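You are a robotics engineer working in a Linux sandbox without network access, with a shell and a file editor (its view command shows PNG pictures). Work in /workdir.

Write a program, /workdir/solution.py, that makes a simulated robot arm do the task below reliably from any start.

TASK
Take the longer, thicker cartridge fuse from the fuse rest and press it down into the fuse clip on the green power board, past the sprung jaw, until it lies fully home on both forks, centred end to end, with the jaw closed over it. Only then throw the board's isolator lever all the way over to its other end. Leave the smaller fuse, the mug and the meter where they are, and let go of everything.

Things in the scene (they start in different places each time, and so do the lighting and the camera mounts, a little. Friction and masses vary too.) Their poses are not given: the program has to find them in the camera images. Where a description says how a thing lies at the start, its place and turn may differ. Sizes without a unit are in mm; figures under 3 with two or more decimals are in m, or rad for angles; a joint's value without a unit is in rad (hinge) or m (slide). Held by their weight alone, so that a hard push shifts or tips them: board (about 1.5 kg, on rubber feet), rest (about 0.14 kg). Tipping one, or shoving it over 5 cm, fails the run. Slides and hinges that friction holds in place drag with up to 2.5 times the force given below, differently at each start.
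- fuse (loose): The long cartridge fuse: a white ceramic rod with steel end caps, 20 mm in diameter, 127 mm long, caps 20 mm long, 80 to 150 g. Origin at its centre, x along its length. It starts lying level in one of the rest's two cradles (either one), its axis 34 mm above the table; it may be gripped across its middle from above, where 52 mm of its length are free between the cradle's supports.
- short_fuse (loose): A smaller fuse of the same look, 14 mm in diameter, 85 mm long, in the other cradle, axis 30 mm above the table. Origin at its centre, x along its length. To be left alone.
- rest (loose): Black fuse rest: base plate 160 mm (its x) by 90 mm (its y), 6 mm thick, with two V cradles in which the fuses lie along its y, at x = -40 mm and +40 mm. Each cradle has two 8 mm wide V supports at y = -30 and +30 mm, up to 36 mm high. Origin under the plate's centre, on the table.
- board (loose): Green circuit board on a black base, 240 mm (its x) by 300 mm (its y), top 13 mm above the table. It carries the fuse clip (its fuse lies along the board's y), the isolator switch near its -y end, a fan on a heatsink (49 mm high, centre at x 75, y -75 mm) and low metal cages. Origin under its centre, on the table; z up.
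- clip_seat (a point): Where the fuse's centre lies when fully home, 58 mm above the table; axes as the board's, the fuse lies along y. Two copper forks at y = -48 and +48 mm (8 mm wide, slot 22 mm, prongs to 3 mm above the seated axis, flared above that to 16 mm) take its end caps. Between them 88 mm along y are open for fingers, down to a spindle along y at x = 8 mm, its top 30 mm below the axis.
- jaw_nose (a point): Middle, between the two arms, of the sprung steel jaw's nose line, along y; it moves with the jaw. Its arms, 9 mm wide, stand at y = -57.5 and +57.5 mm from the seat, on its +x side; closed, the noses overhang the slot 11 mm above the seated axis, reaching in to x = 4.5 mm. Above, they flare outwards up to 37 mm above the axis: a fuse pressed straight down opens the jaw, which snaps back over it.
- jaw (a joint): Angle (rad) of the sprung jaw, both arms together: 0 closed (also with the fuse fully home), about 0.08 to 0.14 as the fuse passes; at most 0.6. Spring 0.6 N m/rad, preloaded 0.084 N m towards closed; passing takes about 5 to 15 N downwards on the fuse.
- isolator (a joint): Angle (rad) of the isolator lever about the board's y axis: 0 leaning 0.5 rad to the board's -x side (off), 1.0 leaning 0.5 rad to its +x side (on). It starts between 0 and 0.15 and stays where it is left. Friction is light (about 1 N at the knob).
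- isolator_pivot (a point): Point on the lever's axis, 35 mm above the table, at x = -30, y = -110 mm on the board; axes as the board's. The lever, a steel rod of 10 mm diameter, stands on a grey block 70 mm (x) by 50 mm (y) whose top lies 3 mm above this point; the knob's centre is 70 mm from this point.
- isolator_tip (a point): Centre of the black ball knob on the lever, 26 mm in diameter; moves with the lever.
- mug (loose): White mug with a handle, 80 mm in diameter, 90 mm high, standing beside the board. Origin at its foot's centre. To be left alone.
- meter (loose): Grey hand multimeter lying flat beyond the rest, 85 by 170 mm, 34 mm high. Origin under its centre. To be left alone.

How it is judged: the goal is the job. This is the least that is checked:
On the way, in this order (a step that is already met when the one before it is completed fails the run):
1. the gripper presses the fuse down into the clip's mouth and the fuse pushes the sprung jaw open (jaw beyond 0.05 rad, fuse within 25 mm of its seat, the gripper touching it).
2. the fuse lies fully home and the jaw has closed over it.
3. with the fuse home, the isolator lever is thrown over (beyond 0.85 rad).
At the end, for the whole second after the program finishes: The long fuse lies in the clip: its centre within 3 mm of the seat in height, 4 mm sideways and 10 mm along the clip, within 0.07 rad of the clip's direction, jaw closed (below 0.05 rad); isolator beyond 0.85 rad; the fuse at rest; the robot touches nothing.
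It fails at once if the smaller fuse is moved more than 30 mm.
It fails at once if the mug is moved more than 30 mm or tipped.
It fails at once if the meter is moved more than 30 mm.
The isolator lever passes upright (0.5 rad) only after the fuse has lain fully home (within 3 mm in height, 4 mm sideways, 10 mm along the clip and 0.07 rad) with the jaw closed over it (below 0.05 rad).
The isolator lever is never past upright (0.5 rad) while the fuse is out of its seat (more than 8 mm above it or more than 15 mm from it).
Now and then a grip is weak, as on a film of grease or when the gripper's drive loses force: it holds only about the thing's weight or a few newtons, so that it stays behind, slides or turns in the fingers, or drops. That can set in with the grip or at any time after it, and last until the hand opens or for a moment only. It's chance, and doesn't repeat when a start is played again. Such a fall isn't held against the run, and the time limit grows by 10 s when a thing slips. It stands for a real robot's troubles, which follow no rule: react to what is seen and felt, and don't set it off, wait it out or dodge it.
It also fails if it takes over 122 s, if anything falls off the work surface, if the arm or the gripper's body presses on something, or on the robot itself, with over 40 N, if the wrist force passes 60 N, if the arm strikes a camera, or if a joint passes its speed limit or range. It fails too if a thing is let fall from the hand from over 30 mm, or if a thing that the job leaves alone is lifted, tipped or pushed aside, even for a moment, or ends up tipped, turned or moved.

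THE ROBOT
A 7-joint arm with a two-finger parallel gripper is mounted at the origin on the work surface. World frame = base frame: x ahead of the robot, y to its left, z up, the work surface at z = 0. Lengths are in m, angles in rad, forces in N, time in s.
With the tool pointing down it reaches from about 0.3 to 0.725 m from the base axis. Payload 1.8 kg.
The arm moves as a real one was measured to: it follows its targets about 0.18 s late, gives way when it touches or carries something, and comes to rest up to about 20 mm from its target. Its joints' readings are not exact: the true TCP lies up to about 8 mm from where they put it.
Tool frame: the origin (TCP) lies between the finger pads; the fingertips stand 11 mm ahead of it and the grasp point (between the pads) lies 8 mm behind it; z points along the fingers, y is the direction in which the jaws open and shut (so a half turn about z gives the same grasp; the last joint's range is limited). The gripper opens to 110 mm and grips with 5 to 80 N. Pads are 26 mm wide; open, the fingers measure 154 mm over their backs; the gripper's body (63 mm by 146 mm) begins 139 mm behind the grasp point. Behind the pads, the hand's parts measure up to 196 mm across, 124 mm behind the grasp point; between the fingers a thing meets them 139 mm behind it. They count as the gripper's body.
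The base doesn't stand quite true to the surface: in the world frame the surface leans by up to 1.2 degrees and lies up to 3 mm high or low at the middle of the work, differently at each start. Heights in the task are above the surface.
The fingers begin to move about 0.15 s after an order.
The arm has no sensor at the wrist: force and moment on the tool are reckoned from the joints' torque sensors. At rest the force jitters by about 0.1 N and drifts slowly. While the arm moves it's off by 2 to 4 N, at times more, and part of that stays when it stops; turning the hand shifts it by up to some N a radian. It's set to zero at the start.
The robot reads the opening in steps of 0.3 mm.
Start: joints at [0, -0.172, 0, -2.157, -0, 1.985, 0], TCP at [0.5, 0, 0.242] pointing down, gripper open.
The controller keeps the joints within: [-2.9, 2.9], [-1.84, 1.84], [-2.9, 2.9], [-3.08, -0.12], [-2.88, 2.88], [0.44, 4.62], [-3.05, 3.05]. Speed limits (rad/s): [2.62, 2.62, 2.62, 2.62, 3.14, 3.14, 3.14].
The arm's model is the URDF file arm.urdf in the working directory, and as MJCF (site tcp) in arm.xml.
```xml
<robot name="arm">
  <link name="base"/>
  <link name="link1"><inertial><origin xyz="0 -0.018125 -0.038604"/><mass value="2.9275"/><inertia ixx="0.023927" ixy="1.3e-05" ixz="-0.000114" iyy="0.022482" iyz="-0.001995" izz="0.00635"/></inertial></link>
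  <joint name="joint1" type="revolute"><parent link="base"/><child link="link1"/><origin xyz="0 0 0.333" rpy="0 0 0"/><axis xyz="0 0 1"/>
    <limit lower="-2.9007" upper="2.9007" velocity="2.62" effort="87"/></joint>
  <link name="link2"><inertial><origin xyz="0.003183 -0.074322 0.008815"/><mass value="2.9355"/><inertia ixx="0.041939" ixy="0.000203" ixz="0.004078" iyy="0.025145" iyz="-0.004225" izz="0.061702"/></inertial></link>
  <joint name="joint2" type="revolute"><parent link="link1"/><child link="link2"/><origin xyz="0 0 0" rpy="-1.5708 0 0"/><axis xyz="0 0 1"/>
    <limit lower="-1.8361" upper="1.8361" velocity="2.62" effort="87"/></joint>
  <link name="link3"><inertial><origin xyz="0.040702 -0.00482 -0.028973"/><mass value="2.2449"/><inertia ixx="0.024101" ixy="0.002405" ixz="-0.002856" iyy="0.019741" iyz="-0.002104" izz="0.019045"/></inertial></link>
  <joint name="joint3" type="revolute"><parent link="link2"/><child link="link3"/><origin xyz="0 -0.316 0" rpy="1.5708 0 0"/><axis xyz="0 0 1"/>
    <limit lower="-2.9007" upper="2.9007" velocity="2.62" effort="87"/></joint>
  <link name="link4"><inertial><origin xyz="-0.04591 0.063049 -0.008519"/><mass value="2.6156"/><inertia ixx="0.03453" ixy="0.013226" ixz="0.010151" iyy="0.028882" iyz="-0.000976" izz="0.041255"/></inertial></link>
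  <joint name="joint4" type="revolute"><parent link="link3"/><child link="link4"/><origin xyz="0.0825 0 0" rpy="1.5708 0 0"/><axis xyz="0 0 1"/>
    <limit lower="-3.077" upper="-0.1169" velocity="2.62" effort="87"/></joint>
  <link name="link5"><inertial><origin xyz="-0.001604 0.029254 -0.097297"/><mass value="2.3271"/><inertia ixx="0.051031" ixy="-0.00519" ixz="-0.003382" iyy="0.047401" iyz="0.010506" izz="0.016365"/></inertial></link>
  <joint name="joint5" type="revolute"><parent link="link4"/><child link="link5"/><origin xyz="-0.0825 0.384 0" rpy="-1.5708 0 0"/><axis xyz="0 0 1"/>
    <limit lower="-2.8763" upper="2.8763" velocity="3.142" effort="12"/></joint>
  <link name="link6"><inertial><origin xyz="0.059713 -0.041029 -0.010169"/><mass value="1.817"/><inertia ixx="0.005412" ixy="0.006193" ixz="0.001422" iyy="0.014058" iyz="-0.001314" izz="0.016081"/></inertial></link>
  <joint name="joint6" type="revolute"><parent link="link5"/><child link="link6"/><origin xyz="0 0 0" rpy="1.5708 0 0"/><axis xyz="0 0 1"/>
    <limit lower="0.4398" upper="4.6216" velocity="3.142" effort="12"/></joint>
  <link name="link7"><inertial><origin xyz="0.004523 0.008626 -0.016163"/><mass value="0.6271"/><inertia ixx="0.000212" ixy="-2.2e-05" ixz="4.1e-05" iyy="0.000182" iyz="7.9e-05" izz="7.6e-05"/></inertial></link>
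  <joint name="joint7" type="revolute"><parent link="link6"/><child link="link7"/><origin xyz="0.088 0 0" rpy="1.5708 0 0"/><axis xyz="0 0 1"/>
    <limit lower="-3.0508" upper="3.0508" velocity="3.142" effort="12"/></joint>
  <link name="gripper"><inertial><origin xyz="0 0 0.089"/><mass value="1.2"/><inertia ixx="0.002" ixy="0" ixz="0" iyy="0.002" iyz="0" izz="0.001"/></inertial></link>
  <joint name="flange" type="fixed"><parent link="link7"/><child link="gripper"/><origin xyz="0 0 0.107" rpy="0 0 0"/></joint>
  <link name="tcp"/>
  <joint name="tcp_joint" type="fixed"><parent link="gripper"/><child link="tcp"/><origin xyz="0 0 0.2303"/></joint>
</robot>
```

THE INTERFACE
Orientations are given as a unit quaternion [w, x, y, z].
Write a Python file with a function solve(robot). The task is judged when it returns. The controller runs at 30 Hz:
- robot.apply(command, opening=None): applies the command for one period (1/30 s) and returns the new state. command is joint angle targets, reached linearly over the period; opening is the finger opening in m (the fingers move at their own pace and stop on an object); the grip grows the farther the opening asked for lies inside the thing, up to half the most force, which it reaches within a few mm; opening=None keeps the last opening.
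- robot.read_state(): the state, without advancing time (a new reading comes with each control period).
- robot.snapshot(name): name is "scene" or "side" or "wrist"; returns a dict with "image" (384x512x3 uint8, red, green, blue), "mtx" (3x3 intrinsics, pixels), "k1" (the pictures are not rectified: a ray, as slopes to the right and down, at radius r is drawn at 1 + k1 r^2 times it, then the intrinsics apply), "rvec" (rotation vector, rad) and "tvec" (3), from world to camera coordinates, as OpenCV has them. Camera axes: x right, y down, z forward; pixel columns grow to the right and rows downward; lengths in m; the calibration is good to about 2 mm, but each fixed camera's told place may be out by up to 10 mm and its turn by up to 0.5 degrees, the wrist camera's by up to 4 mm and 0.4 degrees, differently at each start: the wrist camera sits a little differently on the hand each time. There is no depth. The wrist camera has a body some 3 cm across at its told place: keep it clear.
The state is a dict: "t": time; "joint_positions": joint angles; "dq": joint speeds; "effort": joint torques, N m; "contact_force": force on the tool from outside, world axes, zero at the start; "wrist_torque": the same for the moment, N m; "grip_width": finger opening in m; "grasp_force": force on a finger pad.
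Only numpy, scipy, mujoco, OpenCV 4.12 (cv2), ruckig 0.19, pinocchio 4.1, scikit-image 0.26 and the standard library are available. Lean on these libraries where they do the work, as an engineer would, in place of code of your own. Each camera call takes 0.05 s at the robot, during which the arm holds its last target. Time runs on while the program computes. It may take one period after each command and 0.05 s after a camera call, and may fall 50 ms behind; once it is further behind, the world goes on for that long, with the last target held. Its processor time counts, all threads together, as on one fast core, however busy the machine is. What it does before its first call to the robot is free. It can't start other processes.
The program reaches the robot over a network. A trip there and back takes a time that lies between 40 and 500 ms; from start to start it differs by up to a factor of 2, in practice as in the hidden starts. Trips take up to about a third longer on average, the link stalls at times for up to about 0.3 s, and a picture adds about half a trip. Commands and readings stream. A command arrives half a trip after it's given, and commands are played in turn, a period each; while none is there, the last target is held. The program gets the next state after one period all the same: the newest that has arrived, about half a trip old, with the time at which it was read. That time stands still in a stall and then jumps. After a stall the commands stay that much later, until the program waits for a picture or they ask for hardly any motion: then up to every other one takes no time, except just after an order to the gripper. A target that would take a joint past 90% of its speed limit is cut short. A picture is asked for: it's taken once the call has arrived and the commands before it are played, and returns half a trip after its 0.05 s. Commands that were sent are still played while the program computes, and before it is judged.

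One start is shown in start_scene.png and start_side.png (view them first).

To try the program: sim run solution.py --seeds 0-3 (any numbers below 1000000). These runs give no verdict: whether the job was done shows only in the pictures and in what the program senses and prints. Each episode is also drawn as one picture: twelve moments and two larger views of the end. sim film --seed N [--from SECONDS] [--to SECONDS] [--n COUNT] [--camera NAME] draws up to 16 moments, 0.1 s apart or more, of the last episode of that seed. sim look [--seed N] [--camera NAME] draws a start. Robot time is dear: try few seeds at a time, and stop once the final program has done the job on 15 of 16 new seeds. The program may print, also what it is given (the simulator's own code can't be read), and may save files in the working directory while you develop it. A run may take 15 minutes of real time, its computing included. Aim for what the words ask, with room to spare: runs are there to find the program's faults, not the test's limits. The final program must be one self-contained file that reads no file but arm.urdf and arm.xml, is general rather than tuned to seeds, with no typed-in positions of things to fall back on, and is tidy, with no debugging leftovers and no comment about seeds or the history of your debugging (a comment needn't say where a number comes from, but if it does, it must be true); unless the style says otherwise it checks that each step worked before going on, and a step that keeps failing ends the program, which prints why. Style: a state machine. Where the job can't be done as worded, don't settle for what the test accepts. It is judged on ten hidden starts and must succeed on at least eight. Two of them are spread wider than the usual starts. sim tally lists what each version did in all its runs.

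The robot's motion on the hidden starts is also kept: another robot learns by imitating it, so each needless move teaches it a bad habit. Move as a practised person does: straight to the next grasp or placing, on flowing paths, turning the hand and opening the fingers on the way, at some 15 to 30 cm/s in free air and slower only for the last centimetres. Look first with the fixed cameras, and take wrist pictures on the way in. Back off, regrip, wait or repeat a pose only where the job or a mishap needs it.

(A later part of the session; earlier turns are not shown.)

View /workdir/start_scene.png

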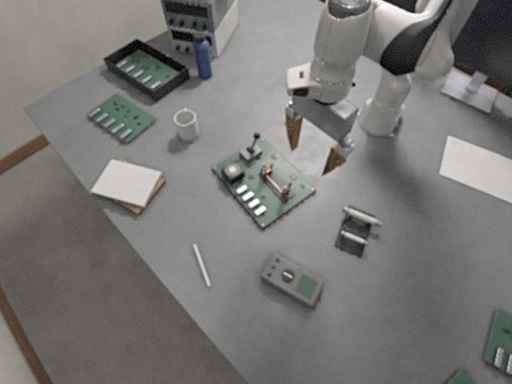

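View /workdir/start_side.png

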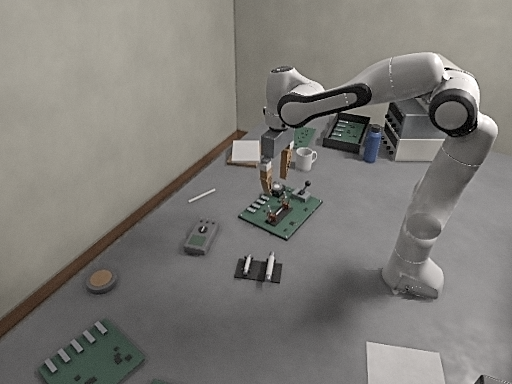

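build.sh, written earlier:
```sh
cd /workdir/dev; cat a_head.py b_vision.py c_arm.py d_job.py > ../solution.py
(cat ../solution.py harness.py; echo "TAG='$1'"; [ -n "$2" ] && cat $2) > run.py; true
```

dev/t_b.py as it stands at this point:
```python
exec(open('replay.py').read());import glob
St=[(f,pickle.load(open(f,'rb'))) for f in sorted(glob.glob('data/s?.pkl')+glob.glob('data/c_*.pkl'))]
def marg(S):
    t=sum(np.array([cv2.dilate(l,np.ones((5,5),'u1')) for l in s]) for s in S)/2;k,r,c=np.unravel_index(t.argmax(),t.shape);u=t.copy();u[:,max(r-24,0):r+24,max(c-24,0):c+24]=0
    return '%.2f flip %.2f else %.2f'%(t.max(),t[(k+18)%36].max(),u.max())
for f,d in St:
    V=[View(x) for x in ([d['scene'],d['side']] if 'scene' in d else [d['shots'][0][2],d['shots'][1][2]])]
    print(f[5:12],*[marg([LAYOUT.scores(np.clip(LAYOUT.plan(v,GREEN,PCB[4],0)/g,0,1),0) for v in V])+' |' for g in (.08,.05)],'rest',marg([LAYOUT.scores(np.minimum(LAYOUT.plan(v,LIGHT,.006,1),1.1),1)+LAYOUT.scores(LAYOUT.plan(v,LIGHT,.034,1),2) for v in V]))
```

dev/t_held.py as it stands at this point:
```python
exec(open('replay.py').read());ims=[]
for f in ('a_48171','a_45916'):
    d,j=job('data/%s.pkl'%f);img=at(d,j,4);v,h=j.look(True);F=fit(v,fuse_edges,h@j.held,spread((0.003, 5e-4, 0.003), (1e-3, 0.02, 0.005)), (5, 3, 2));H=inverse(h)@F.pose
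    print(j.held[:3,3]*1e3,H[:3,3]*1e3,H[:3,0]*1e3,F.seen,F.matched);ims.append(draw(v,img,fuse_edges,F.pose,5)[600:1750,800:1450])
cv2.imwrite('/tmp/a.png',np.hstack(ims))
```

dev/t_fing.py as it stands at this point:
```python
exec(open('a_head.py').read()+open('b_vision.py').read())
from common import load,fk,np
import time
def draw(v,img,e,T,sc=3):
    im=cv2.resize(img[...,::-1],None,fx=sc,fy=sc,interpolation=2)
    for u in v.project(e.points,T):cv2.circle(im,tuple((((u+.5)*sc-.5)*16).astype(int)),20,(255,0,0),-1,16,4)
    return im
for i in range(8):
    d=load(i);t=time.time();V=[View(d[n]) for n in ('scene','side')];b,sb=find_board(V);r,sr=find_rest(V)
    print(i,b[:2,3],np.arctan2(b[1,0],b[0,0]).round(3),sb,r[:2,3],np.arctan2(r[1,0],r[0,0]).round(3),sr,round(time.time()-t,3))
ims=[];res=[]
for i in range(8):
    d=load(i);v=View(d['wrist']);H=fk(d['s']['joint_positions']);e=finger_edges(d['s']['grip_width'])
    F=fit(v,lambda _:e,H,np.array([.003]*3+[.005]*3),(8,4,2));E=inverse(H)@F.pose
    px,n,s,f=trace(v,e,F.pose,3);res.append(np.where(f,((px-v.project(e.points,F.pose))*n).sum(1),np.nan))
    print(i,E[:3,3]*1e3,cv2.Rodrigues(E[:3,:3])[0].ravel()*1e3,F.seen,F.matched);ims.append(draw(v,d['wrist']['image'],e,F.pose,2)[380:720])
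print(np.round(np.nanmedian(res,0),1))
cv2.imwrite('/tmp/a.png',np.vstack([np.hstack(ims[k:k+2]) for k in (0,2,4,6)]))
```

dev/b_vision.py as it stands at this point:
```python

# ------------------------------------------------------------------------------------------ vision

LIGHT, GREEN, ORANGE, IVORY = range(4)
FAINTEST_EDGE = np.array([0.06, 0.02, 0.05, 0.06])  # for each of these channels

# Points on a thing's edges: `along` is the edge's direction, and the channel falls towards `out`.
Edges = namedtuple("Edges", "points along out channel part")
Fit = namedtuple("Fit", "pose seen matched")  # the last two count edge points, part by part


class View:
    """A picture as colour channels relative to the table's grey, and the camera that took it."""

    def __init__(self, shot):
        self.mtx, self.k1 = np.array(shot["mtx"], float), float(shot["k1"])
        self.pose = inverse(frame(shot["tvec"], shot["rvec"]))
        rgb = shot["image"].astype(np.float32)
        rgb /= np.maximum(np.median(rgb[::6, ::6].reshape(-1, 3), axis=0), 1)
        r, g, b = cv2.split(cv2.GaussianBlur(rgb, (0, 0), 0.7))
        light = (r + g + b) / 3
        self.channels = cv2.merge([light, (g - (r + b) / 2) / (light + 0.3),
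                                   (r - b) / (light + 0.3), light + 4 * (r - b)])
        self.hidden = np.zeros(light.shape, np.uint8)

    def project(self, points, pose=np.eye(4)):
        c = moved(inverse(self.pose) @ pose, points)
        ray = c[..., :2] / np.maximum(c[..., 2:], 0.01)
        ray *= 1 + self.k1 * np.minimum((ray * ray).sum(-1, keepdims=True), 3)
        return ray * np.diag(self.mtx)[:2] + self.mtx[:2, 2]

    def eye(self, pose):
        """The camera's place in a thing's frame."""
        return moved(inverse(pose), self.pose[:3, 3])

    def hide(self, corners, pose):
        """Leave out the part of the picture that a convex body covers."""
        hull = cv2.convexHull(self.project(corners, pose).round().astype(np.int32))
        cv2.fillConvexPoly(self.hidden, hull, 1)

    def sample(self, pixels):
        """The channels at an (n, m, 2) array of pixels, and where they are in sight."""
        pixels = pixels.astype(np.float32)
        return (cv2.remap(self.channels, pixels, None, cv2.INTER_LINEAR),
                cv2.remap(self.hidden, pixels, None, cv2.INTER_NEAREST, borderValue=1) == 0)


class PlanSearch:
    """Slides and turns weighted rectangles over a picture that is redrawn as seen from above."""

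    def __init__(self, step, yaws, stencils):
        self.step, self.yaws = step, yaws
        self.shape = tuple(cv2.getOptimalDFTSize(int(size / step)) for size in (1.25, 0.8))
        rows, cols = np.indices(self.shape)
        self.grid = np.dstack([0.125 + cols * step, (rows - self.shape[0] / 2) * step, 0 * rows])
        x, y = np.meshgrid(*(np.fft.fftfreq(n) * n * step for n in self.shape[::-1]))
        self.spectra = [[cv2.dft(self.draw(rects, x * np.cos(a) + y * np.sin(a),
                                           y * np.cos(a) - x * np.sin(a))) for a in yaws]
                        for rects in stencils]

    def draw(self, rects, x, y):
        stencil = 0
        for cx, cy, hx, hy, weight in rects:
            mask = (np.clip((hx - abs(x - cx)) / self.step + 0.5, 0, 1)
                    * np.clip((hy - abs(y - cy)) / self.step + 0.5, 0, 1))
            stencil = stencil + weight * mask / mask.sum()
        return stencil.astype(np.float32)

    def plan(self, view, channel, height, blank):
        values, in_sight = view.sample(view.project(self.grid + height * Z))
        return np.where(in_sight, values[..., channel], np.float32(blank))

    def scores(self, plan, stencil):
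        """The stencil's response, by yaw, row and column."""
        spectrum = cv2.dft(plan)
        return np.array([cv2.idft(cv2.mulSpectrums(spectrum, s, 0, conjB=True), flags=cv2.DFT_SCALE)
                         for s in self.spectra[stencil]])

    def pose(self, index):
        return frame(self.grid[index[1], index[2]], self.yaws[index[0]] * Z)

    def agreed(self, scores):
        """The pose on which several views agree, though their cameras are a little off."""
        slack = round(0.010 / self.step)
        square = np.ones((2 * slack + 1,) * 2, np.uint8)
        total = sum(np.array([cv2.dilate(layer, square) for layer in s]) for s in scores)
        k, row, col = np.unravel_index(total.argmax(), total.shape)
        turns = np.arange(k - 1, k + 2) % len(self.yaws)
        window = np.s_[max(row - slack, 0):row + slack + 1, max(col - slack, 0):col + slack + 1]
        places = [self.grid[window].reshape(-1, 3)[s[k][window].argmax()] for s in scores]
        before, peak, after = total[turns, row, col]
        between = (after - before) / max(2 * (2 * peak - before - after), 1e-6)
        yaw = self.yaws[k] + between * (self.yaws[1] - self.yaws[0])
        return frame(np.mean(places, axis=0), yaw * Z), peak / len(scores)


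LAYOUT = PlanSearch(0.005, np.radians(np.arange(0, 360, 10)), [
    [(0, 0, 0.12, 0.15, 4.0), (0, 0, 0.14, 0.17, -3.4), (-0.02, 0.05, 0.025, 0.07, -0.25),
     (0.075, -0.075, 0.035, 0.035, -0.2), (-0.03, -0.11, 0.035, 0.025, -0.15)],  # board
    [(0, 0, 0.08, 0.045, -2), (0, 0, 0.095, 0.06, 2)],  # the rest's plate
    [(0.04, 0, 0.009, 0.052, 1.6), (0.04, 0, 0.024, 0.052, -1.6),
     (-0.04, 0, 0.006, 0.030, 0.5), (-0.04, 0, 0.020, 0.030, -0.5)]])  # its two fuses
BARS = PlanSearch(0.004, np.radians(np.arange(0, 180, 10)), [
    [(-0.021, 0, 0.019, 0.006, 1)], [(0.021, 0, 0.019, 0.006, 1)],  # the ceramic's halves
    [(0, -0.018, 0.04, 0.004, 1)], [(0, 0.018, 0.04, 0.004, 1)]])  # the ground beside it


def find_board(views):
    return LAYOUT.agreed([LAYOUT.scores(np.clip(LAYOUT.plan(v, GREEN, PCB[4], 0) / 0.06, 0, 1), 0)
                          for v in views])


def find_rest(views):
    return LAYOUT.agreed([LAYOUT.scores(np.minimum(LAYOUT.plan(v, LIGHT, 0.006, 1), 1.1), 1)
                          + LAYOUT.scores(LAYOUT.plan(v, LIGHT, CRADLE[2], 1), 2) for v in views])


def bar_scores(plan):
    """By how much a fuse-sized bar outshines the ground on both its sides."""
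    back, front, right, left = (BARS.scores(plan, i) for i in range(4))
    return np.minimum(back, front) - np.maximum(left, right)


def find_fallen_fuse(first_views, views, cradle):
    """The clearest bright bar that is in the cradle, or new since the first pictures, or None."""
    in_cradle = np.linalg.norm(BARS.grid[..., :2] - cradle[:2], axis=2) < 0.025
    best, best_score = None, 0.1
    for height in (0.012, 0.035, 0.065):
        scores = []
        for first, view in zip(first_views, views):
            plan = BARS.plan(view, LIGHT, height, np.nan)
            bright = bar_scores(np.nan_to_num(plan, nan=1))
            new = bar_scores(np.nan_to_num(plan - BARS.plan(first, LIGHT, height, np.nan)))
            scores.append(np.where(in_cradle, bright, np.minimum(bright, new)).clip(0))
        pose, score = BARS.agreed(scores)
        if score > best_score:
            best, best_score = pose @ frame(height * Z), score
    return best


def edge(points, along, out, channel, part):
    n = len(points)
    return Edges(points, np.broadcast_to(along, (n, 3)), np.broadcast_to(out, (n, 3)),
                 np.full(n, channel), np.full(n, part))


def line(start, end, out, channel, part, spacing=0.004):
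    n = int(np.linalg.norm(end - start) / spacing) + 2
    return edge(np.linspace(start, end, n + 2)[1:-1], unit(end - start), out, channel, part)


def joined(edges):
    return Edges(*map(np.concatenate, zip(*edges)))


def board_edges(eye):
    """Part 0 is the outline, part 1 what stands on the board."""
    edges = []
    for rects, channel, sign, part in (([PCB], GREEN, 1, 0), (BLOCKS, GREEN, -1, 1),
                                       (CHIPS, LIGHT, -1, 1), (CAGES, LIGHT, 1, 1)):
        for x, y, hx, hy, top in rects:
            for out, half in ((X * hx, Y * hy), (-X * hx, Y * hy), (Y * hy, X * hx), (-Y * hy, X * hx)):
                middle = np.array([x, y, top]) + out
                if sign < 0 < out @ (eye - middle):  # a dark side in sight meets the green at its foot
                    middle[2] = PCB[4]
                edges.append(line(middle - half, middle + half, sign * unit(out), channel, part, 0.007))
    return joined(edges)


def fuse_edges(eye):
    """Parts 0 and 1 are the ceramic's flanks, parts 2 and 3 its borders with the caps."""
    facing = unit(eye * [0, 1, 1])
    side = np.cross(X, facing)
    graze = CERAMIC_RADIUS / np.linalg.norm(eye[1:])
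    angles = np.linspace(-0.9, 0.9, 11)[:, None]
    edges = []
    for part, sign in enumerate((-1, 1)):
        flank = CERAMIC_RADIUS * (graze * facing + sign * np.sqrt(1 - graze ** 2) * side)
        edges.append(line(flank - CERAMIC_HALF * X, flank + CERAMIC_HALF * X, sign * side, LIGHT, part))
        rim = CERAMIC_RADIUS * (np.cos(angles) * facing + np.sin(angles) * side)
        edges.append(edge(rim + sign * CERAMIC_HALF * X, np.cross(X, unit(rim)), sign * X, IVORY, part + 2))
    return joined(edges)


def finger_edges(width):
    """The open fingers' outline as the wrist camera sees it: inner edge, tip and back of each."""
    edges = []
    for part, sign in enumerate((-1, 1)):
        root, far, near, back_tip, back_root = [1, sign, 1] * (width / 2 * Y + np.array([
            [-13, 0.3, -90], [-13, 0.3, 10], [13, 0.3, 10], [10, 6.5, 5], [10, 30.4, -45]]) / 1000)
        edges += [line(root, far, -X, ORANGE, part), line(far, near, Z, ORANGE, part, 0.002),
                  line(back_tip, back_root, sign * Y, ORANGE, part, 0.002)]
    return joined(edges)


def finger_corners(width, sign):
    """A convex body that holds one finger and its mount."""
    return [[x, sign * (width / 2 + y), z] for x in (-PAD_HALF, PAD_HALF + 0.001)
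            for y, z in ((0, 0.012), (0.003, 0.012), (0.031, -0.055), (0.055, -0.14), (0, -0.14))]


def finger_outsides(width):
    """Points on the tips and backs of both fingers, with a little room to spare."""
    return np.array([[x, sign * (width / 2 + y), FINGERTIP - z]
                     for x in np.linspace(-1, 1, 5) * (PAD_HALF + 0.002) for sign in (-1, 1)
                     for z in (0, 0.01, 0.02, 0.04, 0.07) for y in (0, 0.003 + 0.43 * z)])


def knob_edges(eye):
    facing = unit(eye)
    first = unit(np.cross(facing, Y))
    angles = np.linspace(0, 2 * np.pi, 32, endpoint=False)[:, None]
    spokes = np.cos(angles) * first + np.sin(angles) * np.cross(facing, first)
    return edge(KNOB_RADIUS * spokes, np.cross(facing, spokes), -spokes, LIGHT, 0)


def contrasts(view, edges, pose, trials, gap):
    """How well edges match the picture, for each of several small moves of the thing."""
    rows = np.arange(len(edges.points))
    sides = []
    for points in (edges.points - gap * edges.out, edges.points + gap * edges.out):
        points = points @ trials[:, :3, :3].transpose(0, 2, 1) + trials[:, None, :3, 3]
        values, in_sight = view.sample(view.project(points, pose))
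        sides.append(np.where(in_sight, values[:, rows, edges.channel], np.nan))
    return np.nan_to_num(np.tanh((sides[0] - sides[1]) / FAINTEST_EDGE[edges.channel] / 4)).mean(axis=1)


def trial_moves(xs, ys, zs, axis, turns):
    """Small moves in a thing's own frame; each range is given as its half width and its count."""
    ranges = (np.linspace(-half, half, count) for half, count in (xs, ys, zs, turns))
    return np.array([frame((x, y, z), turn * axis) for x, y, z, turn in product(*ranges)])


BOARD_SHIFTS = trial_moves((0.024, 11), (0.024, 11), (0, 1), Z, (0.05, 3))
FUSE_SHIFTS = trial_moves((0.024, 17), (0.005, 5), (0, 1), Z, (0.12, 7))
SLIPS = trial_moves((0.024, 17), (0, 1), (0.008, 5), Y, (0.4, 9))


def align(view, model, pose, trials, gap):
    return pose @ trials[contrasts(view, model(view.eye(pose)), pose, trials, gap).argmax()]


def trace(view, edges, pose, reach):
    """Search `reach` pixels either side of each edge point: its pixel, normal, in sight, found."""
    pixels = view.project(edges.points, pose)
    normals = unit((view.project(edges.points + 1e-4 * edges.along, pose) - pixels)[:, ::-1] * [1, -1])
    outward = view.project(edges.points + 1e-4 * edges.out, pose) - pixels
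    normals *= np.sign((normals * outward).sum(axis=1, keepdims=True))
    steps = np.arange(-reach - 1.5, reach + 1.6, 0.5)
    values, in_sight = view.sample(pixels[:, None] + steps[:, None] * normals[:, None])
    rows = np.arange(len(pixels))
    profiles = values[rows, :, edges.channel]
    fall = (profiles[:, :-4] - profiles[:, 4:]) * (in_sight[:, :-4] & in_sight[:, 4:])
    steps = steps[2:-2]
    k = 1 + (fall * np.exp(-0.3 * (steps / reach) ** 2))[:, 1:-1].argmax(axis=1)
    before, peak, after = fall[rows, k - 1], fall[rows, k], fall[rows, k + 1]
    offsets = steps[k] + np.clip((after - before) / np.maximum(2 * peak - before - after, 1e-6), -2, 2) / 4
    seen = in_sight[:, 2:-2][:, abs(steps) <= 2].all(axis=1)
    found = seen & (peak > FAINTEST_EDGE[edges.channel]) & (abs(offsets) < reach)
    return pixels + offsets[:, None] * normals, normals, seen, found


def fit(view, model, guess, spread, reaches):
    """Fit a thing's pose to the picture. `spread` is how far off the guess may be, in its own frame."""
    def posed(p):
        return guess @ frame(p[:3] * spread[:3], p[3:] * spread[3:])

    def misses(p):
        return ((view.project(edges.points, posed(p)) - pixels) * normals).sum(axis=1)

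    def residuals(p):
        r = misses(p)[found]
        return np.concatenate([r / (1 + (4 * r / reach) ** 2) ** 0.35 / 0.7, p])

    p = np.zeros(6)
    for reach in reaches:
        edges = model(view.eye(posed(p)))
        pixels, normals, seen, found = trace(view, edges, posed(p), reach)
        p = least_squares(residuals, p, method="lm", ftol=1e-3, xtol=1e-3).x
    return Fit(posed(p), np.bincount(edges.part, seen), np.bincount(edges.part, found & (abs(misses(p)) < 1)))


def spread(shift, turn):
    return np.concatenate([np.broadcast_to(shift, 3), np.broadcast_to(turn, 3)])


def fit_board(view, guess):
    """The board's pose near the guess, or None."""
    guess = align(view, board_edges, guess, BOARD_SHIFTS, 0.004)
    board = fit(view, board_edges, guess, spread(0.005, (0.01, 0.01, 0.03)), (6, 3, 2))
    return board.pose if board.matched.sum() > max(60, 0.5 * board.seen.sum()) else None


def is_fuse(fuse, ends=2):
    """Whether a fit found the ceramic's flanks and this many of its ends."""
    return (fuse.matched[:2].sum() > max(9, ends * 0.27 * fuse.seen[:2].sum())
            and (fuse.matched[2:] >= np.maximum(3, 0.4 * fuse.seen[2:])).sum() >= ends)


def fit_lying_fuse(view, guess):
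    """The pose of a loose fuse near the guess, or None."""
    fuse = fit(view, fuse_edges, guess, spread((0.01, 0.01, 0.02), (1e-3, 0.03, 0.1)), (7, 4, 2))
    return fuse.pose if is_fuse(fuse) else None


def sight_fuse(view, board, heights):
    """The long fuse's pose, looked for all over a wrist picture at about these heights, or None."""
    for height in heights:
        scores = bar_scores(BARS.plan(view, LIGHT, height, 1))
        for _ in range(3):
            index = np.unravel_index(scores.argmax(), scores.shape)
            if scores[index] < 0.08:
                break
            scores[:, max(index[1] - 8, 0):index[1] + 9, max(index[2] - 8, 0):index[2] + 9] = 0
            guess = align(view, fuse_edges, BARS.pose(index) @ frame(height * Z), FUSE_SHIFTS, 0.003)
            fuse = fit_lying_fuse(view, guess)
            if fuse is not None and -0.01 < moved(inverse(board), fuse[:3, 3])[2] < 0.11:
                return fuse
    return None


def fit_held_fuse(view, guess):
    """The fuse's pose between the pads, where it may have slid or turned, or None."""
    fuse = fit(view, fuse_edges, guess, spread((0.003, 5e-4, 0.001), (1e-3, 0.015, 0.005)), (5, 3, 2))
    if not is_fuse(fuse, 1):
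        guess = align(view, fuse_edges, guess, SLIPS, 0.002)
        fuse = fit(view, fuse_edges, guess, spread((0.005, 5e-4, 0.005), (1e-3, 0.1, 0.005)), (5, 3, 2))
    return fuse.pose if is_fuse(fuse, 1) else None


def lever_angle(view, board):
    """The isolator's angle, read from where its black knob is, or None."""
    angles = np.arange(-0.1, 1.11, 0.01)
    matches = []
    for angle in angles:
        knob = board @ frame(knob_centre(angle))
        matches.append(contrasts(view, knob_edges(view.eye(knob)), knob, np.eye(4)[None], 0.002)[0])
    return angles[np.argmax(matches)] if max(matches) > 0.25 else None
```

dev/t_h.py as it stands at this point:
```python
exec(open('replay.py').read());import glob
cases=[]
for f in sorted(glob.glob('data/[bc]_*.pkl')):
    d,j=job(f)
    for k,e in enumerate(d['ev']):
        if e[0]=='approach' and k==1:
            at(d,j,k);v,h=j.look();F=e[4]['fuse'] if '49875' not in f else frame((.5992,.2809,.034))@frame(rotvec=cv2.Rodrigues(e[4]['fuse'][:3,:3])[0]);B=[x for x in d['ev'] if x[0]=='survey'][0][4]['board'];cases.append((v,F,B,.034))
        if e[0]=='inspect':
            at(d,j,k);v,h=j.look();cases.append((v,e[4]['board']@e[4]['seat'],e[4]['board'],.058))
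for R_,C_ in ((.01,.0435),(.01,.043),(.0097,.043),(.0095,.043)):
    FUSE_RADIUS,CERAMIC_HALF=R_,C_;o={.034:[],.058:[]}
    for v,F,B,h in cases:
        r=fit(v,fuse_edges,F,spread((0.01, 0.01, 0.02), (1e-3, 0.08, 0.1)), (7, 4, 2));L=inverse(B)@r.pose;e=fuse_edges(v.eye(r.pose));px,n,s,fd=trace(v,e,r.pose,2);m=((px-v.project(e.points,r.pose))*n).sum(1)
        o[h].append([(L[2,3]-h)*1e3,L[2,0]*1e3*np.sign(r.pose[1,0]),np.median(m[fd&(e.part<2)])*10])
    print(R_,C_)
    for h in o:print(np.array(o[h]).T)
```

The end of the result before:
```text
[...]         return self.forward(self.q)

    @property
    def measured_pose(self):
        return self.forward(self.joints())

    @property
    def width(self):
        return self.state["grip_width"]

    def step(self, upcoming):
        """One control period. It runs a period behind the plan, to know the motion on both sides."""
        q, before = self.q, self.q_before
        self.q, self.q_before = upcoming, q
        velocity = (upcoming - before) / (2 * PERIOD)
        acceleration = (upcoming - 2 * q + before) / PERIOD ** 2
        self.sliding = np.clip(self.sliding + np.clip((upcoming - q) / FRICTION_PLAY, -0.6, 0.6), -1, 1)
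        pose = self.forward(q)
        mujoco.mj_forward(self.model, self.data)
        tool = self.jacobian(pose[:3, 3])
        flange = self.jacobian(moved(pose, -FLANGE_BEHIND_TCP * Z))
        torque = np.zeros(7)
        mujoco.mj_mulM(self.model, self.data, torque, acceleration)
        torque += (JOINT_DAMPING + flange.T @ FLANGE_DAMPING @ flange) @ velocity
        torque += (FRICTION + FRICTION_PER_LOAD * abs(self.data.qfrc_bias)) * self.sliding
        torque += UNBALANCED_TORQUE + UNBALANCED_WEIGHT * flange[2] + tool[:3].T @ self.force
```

```bash
cd /workdir/dev; cat > t_held.py <<'E'
exec(open('replay.py').read());import glob;ims=[];ch=[]
for f in ['data/j_47771.pkl']+sorted(glob.glob('data/c_*.pkl')):
    d,j=job(f)
    for k in [k for k,e in enumerate(d['ev']) if e[0]=='aim'][:2]:
        img=at(d,j,k);v,h=j.arm.look();F=fit(v,fuse_edges,h@j.held,spread((0.003, 5e-4, 0.001), (1e-3, 0.015, 0.005)), (5, 3, 2));print(f,(inverse(h)@F.pose)[:3,3]*1e3,F.seen,F.matched)
        c=v.channels[125:245,195:250];ims.append(np.vstack([cv2.resize(x,None,fx=3.7,fy=3.7,interpolation=2) for x in (img[125:245,195:250,::-1],cv2.cvtColor(np.clip(c[...,3]*90,0,255).astype('u1'),8),cv2.cvtColor(np.clip(128+c[...,2]*1500,0,255).astype('u1'),8))]))
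cv2.imwrite('/tmp/a.png',np.hstack(ims))
E
python t_held.py
```

View /tmp/a.png

```text
data/j_47771.pkl [-0.2  0.2 -6.3] [21.  6.  0. 11.] [ 1.  6.  0. 10.]
data/j_47771.pkl [ 1.5  0.6 -6.5] [20.  7.  0. 11.] [ 1.  7.  0. 11.]
data/c_45039.pkl [-0.   0.1 -6.1] [23.  6.  0. 11.] [10.  6.  0. 11.]
data/c_47771.pkl [ 1.9 -0.3 -6.5] [23.  7.  0. 11.] [7. 6. 0. 9.]
data/c_48056.pkl [ 0.6 -0.6 -7.2] [23.  6.  0. 11.] [13.  6.  0. 11.]
data/c_48370.pkl [-0.1 -0.6 -6.5] [23.  6.  1. 11.] [10.  6.  0.  9.]
data/c_49520.pkl [-0.3 -0.1 -7. ] [23.  6.  2. 11.] [10.  6.  1. 11.]
data/c_50576.pkl [ 0.9 -0.3 -6.9] [23.  6.  0. 11.] [14.  6.  0. 11.]
data/c_52436.pkl [-0.3  0.1 -6.2] [23.  6.  0. 11.] [15.  6.  0. 11.]
```

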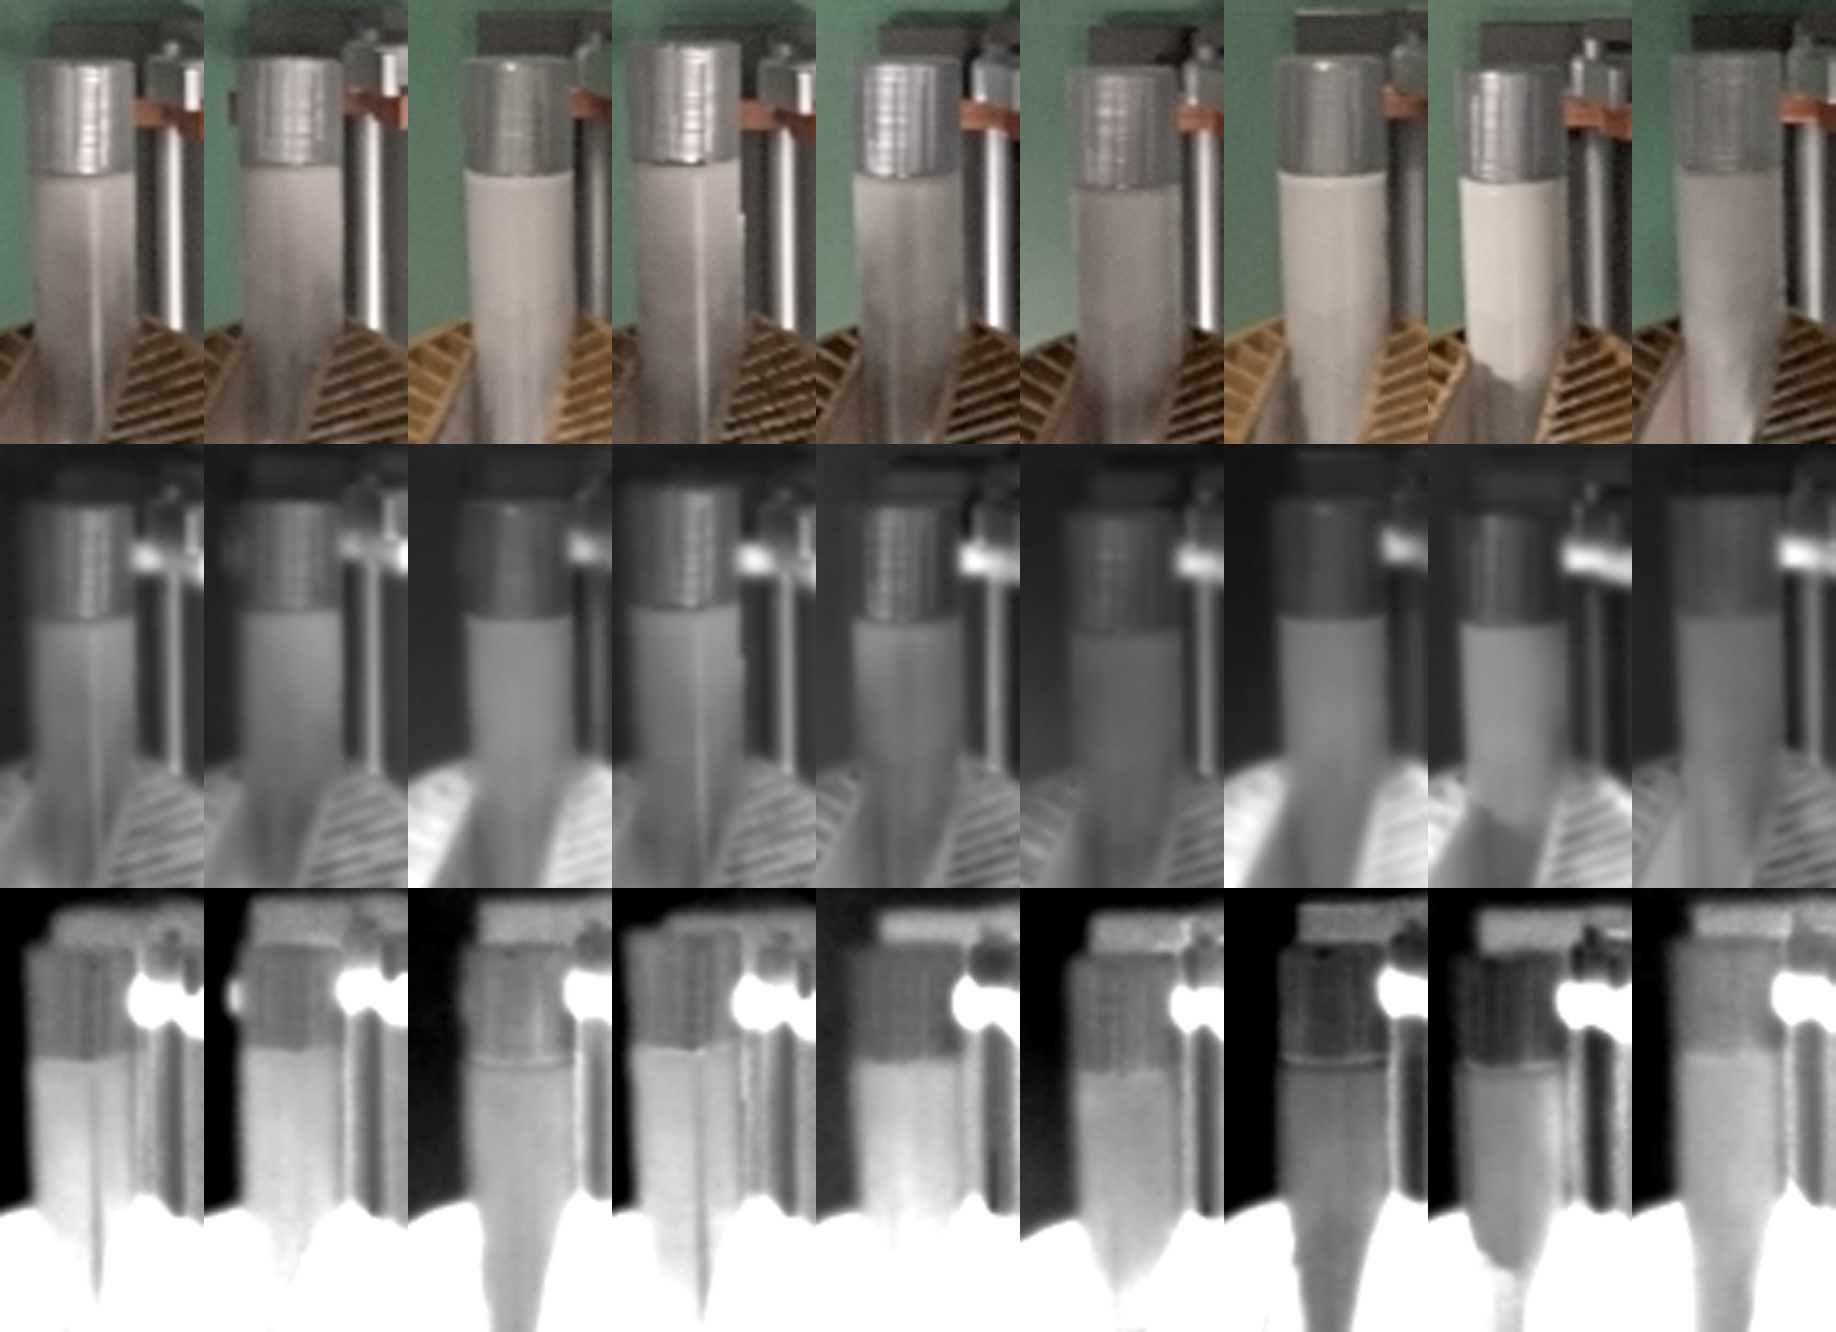

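```bash
cd /workdir/dev; python - <<'E'
s=open('b_vision.py').read()
a=s.index("def fuse_edges");b=s.index("def finger_edges")
s=s[:a]+'''def fuse_edges(eye, held=False):
    """Parts 0 and 1 are the ceramic's flanks, parts 2 and 3 its borders with the caps.

    The fingers hide the rear of a held fuse, so its part 2 is the end of the front cap.
    """
    facing = unit(eye * [0, 1, 1])
    side = np.cross(X, facing)
    graze = CERAMIC_RADIUS / np.linalg.norm(eye[1:])
    angles = np.linspace(-0.9, 0.9, 11)[:, None]
    spokes = np.cos(angles) * facing + np.sin(angles) * side
    rim, round_rim = CERAMIC_RADIUS * spokes, np.cross(X, spokes)
    front, rear = CERAMIC_HALF * X, (PAD_HALF if held else -CERAMIC_HALF) * X
    edges = [edge(front + rim, round_rim, X, IVORY, 3)]
    if held:
        edges.append(edge(FUSE_HALF * X + np.sign(FUSE_HALF - eye[0]) * rim, round_rim, X, LIGHT, 2))
    else:
        edges.append(edge(rear + rim, round_rim, -X, IVORY, 2))
    for part, sign in enumerate((-1, 1)):
        flank = CERAMIC_RADIUS * (graze * facing + sign * np.sqrt(1 - graze ** 2) * side)
        edges.append(line(flank + rear, flank + front, sign * side, IVORY, part))
    return joined(edges)


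def held_fuse_edges(eye):
    return fuse_edges(eye, held=True)


'''+s[b:]
a=s.index("def is_fuse");b=s.index("def fit_lying_fuse")
s=s[:a]+'''def is_fuse(fuse):
    """Whether a fit found the fuse's flanks and both its cross edges."""
    return (fuse.matched[:2].sum() > max(5, 0.45 * fuse.seen[:2].sum())
            and all(fuse.matched[2:] >= np.maximum(3, 0.4 * fuse.seen[2:])))


'''+s[b:]
a=s.index("def fit_held_fuse");b=s.index("def lever_angle")
s=s[:a]+s[a:b].replace("fuse_edges","held_fuse_edges").replace("is_fuse(fuse, 1)","is_fuse(fuse)").replace("    fuse = fit(view, held_fuse_edges, guess, spread((0.003, 5e-4, 0.001), (1e-3, 0.015, 0.005)), (5, 3, 2))","    in_place = spread((0.003, 5e-4, 0.001), (1e-3, 0.015, 0.005))\n    slipped = spread((0.005, 5e-4, 0.003), (1e-3, 0.05, 0.005))\n    fuse = fit(view, held_fuse_edges, guess, in_place, (5, 3, 2))").replace("spread((0.005, 5e-4, 0.005), (1e-3, 0.1, 0.005)), (5","slipped, (5")+s[b:]
open('b_vision.py','w').write(s)
E
sh build.sh k; cat > t_held.py <<'E'
exec(open('replay.py').read());import glob;np.set_printoptions(precision=1)
_f=fit;last=[0]
def fit(*a):last[0]=_f(*a);return last[0]
hs=[];ss=[];seen=set()
for f in ['data/j_47771.pkl']+sorted(glob.glob('data/[bc]_*.pkl'))+['data/h_45039.pkl','data/h_49520.pkl','data/h_48056.pkl','data/h_52436.pkl']:
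    d,j=job(f)
    for k,e in enumerate(d['ev']):
        if e[0]=='aim':
            at(d,j,k);v,h=j.arm.look();F=fit_held_fuse(v,h@j.held);o=[];m=last[0].matched
            for dx,a in ((-.02,0),(-.01,0),(.01,0),(.02,0),(0,.3),(0,-.3)):
                G=fit_held_fuse(v,h@j.held@frame((dx,0,0),a*Y));o.append('None' if G is None else '%.0f/%.2f'%((inverse(h)@G)[0,3]*1e3,(inverse(h)@G)[2,0]))
            print(f[5:12],'held',None if F is None else (inverse(h)@F)[:3,3]*1e3,m,*o)
        if e[0]=='approach' and k<12 and (k==1 or f[5] in 'hj'):
            at(d,j,k);v=j.look();F=sight_fuse(v,j.board,(j.height(j.fuse),.015,.065));hs.append('%s lying %s %s (was %.0f)'%(f[5:12],None if F is None else round(j.height(F)*1e3,1),last[0].matched,j.height(e[4]['fuse'])*1e3))
        if e[0]=='inspect':
            at(d,j,k);v=j.look();j.update_board(v);j.fuse=fit_lying_fuse(v,j.on_board(SEAT));ss.append('%s seat %s %s'%(f[5:12],None if j.fuse is None else j.seat_error()*1e3,last[0].matched))
print(*hs,*ss,sep='\n')
E
OMP_NUM_THREADS=1 python t_held.py
```

```text
j_47771 held [-0.5  0.1 -6.2] [ 6.  7.  6. 11.] -1/-0.02 -1/-0.01 -1/-0.02 -1/-0.04 -1/-0.04 -1/-0.03
j_47771 held [-0.3 -0.1  1.4] [ 9.  8. 11. 11.] -0/0.04 -0/0.04 -0/0.04 -0/0.03 -0/0.04 -0/0.04
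j_47771 held [-0.   0.2 -1.9] [ 9.  8. 11. 10.] 0/0.05 -0/0.08 0/0.05 -0/0.03 0/0.29 -0/0.08
b_45916 held [ 0.6 -0.2 -6.2] [ 9.  8.  9. 11.] 0/-0.02 1/0.01 0/-0.02 1/-0.01 0/-0.01 1/-0.01
b_48171 held [-0.1 -0.2 -8.2] [ 9.  7.  6. 11.] 0/0.07 -0/0.04 0/0.07 -1/-0.00 -1/0.29 -0/0.05
c_45039 held [ 0.1 -0.  -6.3] [ 9.  7. 11. 11.] 0/-0.01 -0/-0.03 0/-0.01 -0/-0.04 -0/-0.03 -0/-0.03
c_47771 held [ 2.1 -0.8 -7.2] [ 8.  8.  7. 11.] None None None 24/-0.00 None None
c_48056 held [-0.  -0.5 -6.7] [4. 7. 9. 9.] None 0/0.04 None None 0/0.01 None
c_48370 held [  1.8  -0.2 -12.4] [ 8.  7.  9. 11.] 2/-0.06 2/-0.06 2/-0.06 2/-0.09 2/-0.02 2/-0.03
c_49520 held [-0.1 -0.2 -7. ] [ 9.  7. 10. 11.] -0/-0.01 -0/-0.03 -0/-0.01 -0/-0.04 0/0.01 -0/-0.03
c_50576 held [-0.  -0.2 -9.6] [ 9.  7.  7. 11.] -1/0.04 -0/0.06 -1/0.04 None -1/0.29 -0/0.06
c_52436 held [-0.2  0.  -6.3] [ 9.  7. 11. 11.] -0/-0.03 -0/-0.02 -0/-0.03 -0/-0.02 -0/-0.00 -0/-0.01
h_45039 held [0.4 0.1 3.7] [ 9.  8. 10. 11.] 0/-0.00 0/-0.03 0/-0.00 0/0.00 0/0.00 0/-0.03
h_49520 held [ 0.3 -0.3 -7.1] [ 9.  8.  9. 11.] 0/-0.01 0/-0.04 0/-0.01 0/-0.05 0/-0.00 0/-0.04
h_49520 held [-0.9 -0.3  3.3] [ 9.  8. 11. 11.] -1/0.01 -1/-0.01 -1/0.01 -1/-0.01 -1/-0.02 -1/-0.03
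h_48056 held [-1.1  0.1 -6.1] [9. 7. 9. 9.] -2/0.04 -2/0.01 -2/0.04 None -2/0.01 -1/0.06
h_52436 held [0.9 0.3 3. ] [ 9.  9. 11. 10.] 1/-0.03 1/-0.05 1/-0.03 1/-0.05 1/-0.02 1/-0.05
j_47771 lying 28.0 [23. 23. 11. 11.] (was 34)
j_47771 lying 56.5 [21. 19. 10. 11.] (was 56)
b_45916 lying 33.3 [23. 19. 11. 11.] (was 33)
b_48171 lying 35.2 [23. 23. 10. 11.] (was 35)
c_45039 lying 31.7 [23. 23. 11. 11.] (was 33)
c_47771 lying 27.8 [23. 23.  9. 11.] (was 24)
c_48056 lying 30.3 [23. 20. 11. 11.] (was 25)
c_48370 lying 31.4 [23. 22.  9. 11.] (was 24)
c_49520 lying 33.9 [23. 23. 11. 11.] (was 34)
c_49875 lying 31.2 [23. 23. 11. 11.] (was 34)
c_50576 lying 34.9 [23. 23. 11. 10.] (was 34)
c_52436 lying 32.3 [23. 23. 11. 11.] (was 32)
h_45039 lying 31.7 [23. 23. 11. 11.] (was 34)
h_45039 lying 6.5 [21. 22. 11. 11.] (was 10)
h_49520 lying 34.3 [23. 23. 11. 11.] (was 34)
h_49520 lying 23.0 [23. 23. 10. 11.] (was 24)
h_48056 lying 30.3 [23. 20. 11. 11.] (was 34)
h_52436 lying 31.8 [23. 23. 11. 11.] (was 34)
h_52436 lying 4.2 [23. 22. 11. 11.] (was 10)
j_47771 seat None [4. 5. 3. 7.]
j_47771 seat None [3. 5. 2. 6.]
j_47771 seat None [23. 20.  3.  9.]
j_47771 seat [0.7 0.5 1.9 6.6] [23. 23. 10.  7.]
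b_45916 seat [0.1 0.6 0.4 3.7] [23. 23. 11. 11.]
b_48171 seat [0.7 0.2 1.3 3.7] [23. 23. 10. 11.]
c_45039 seat [0.4 1.1 0.6 3.2] [23. 23.  9. 11.]
c_47771 seat [0.8 0.1 0.7 5.4] [23. 23. 11. 11.]
c_48056 seat [0.2 1.  0.9 0.9] [23. 20. 11.  9.]
c_48370 seat [0.2 1.2 0.1 3.8] [23. 21. 11. 11.]
c_49520 seat [0.1 1.3 0.2 2.9] [23. 23. 11. 11.]
c_50576 seat [1.2 0.  2.2 0.6] [23. 23. 11.  8.]
c_52436 seat [0.  0.6 1.3 0.2] [23. 23. 11. 10.]
h_45039 seat [0.6 0.8 0.2 4.5] [23. 23. 11. 11.]
h_49520 seat [0.9 1.1 0.1 0. ] [23. 23. 11. 11.]
h_48056 seat [ 0.2  1.8 10.6 56.8] [ 5. 16. 11. 10.]
h_48056 seat [0.4 0.4 1.3 5.3] [23. 23. 11. 10.]
h_52436 seat [0.2 0.2 1.1 1.7] [23. 23. 11. 11.]
```

```bash
cd /workdir/dev; python - <<'E'
s=open('b_vision.py').read()
s=s.replace("spread((0.003, 5e-4, 0.001), (1e-3, 0.015, 0.005))","spread((0.003, 5e-4, 2e-4), (1e-3, 0.005, 0.005))  # depth and slope hardly show").replace("spread((0.005, 5e-4, 0.003), (1e-3, 0.05, 0.005))","spread((0.005, 5e-4, 0.002), (1e-3, 0.05, 0.005))").replace("(1e-3, 0.03, 0.1)), (7, 4, 2))","(1e-3, 0.03, 0.1)), (10, 6, 3, 2))")
open('b_vision.py','w').write(s)
E
sh build.sh k; OMP_NUM_THREADS=1 python t_held.py | cut -c1-62
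```

```text
j_47771 held [-0.3  0.2 -6.6] [ 6.  7.  6. 11.] -1/-0.02 -1/-0
j_47771 held [-0.3 -0.1  1.3] [ 8.  8. 11. 11.] -0/0.04 -0/0.0
j_47771 held [-0.   0.2 -2. ] [ 9.  8. 11. 10.] 0/0.06 -0/0.07
b_45916 held [ 0.6 -0.3 -6.2] [ 9.  8.  9. 11.] 0/-0.03 1/0.01
b_48171 held [-0.1 -0.3 -7.6] [ 9.  7.  5. 11.] 0/0.07 -1/0.04
c_45039 held [ 0.1 -0.  -6.4] [ 9.  7. 11. 11.] 0/-0.01 -0/-0.
c_47771 held [ 2.  -0.8 -6.6] [ 7.  8.  7. 11.] None None None
c_48056 held [-0.1 -0.4 -6.6] [4. 7. 9. 6.] -0/-0.01 0/0.04 -0
c_48370 held [  1.7  -0.2 -11.2] [ 8.  7.  9. 11.] 1/-0.08 1/-
c_49520 held [-0.2 -0.3 -6.7] [ 9.  7. 11. 11.] -0/-0.01 -0/-0
c_50576 held [-0.1 -0.2 -9.9] [ 9.  7.  8. 11.] -1/0.03 -0/0.0
c_52436 held [-0.2  0.  -6.4] [ 9.  7. 11. 11.] -0/-0.03 -0/-0
h_45039 held [0.4 0.1 3.4] [ 9.  8.  9. 11.] 0/-0.00 -0/-0.03 
h_49520 held [ 0.2 -0.4 -6.7] [ 9.  8. 11. 11.] 0/-0.01 -0/-0.
h_49520 held [-0.9 -0.3  2.9] [ 9.  8. 11. 11.] -1/0.01 -1/-0.
h_48056 held [-1.1  0.1 -6.2] [9. 7. 9. 9.] -2/0.03 -2/0.01 -2
h_52436 held [0.8 0.2 3. ] [ 9.  9. 11.  9.] 1/-0.03 0/-0.06 1
j_47771 lying 27.9 [23. 23. 11. 11.] (was 34)
j_47771 lying 56.6 [20. 18. 11. 11.] (was 56)
b_45916 lying 33.3 [23. 19. 11. 11.] (was 33)
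b_48171 lying 35.2 [23. 23. 10. 11.] (was 35)
c_45039 lying 31.7 [23. 23. 11. 11.] (was 33)
c_47771 lying 27.9 [23. 23.  9. 11.] (was 24)
c_48056 lying 30.5 [23. 20. 11. 11.] (was 25)
c_48370 lying 31.5 [23. 22.  9. 11.] (was 24)
c_49520 lying 33.7 [23. 23. 11. 11.] (was 34)
c_49875 lying 31.2 [23. 23. 11. 11.] (was 34)
c_50576 lying 34.9 [23. 23. 11. 10.] (was 34)
c_52436 lying 32.2 [23. 23. 11. 11.] (was 32)
h_45039 lying 31.5 [23. 23. 11. 11.] (was 34)
h_45039 lying 6.2 [23. 22. 11. 11.] (was 10)
h_49520 lying 34.9 [23. 23. 11. 11.] (was 34)
h_49520 lying 22.9 [23. 23. 10. 11.] (was 24)
h_48056 lying 30.4 [23. 20. 11. 11.] (was 34)
h_52436 lying 31.7 [23. 23. 11. 11.] (was 34)
h_52436 lying 4.6 [23. 20. 11. 11.] (was 10)
j_47771 seat None [ 0. 20.  4.  2.]
j_47771 seat None [ 5. 17.  2.  2.]
j_47771 seat None [23. 21.  0.  9.]
j_47771 seat [0.7 0.5 1.9 3.8] [23. 23. 10.  8.]
b_45916 seat [0.1 0.6 0.3 3.9] [23. 23. 11. 11.]
b_48171 seat [0.7 0.2 1.4 4.2] [23. 23. 10. 11.]
c_45039 seat [0.4 1.1 0.6 3.2] [23. 23.  9. 11.]
c_47771 seat [0.8 0.1 0.7 6.2] [23. 23. 11. 11.]
c_48056 seat [0.1 1.  0.9 0.6] [23. 20. 11.  9.]
c_48370 seat [0.2 1.2 0.1 3.8] [23. 20. 11. 11.]
c_49520 seat [0.1 1.3 0.3 2.8] [23. 23. 11. 11.]
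c_50576 seat [1.2 0.  2.2 0.5] [23. 23. 11.  6.]
c_52436 seat [0.  0.6 1.3 0.5] [23. 23. 11. 10.]
h_45039 seat [0.6 0.8 0.3 3.1] [23. 23. 11. 11.]
h_49520 seat [0.9 1.1 0.1 0.4] [23. 23. 11. 11.]
h_48056 seat None [ 4. 14. 11. 10.]
h_48056 seat [0.4 0.4 1.2 4.8] [23. 23. 11. 10.]
h_52436 seat [0.2 0.2 1.1 1.5] [23. 23. 11. 11.]
```

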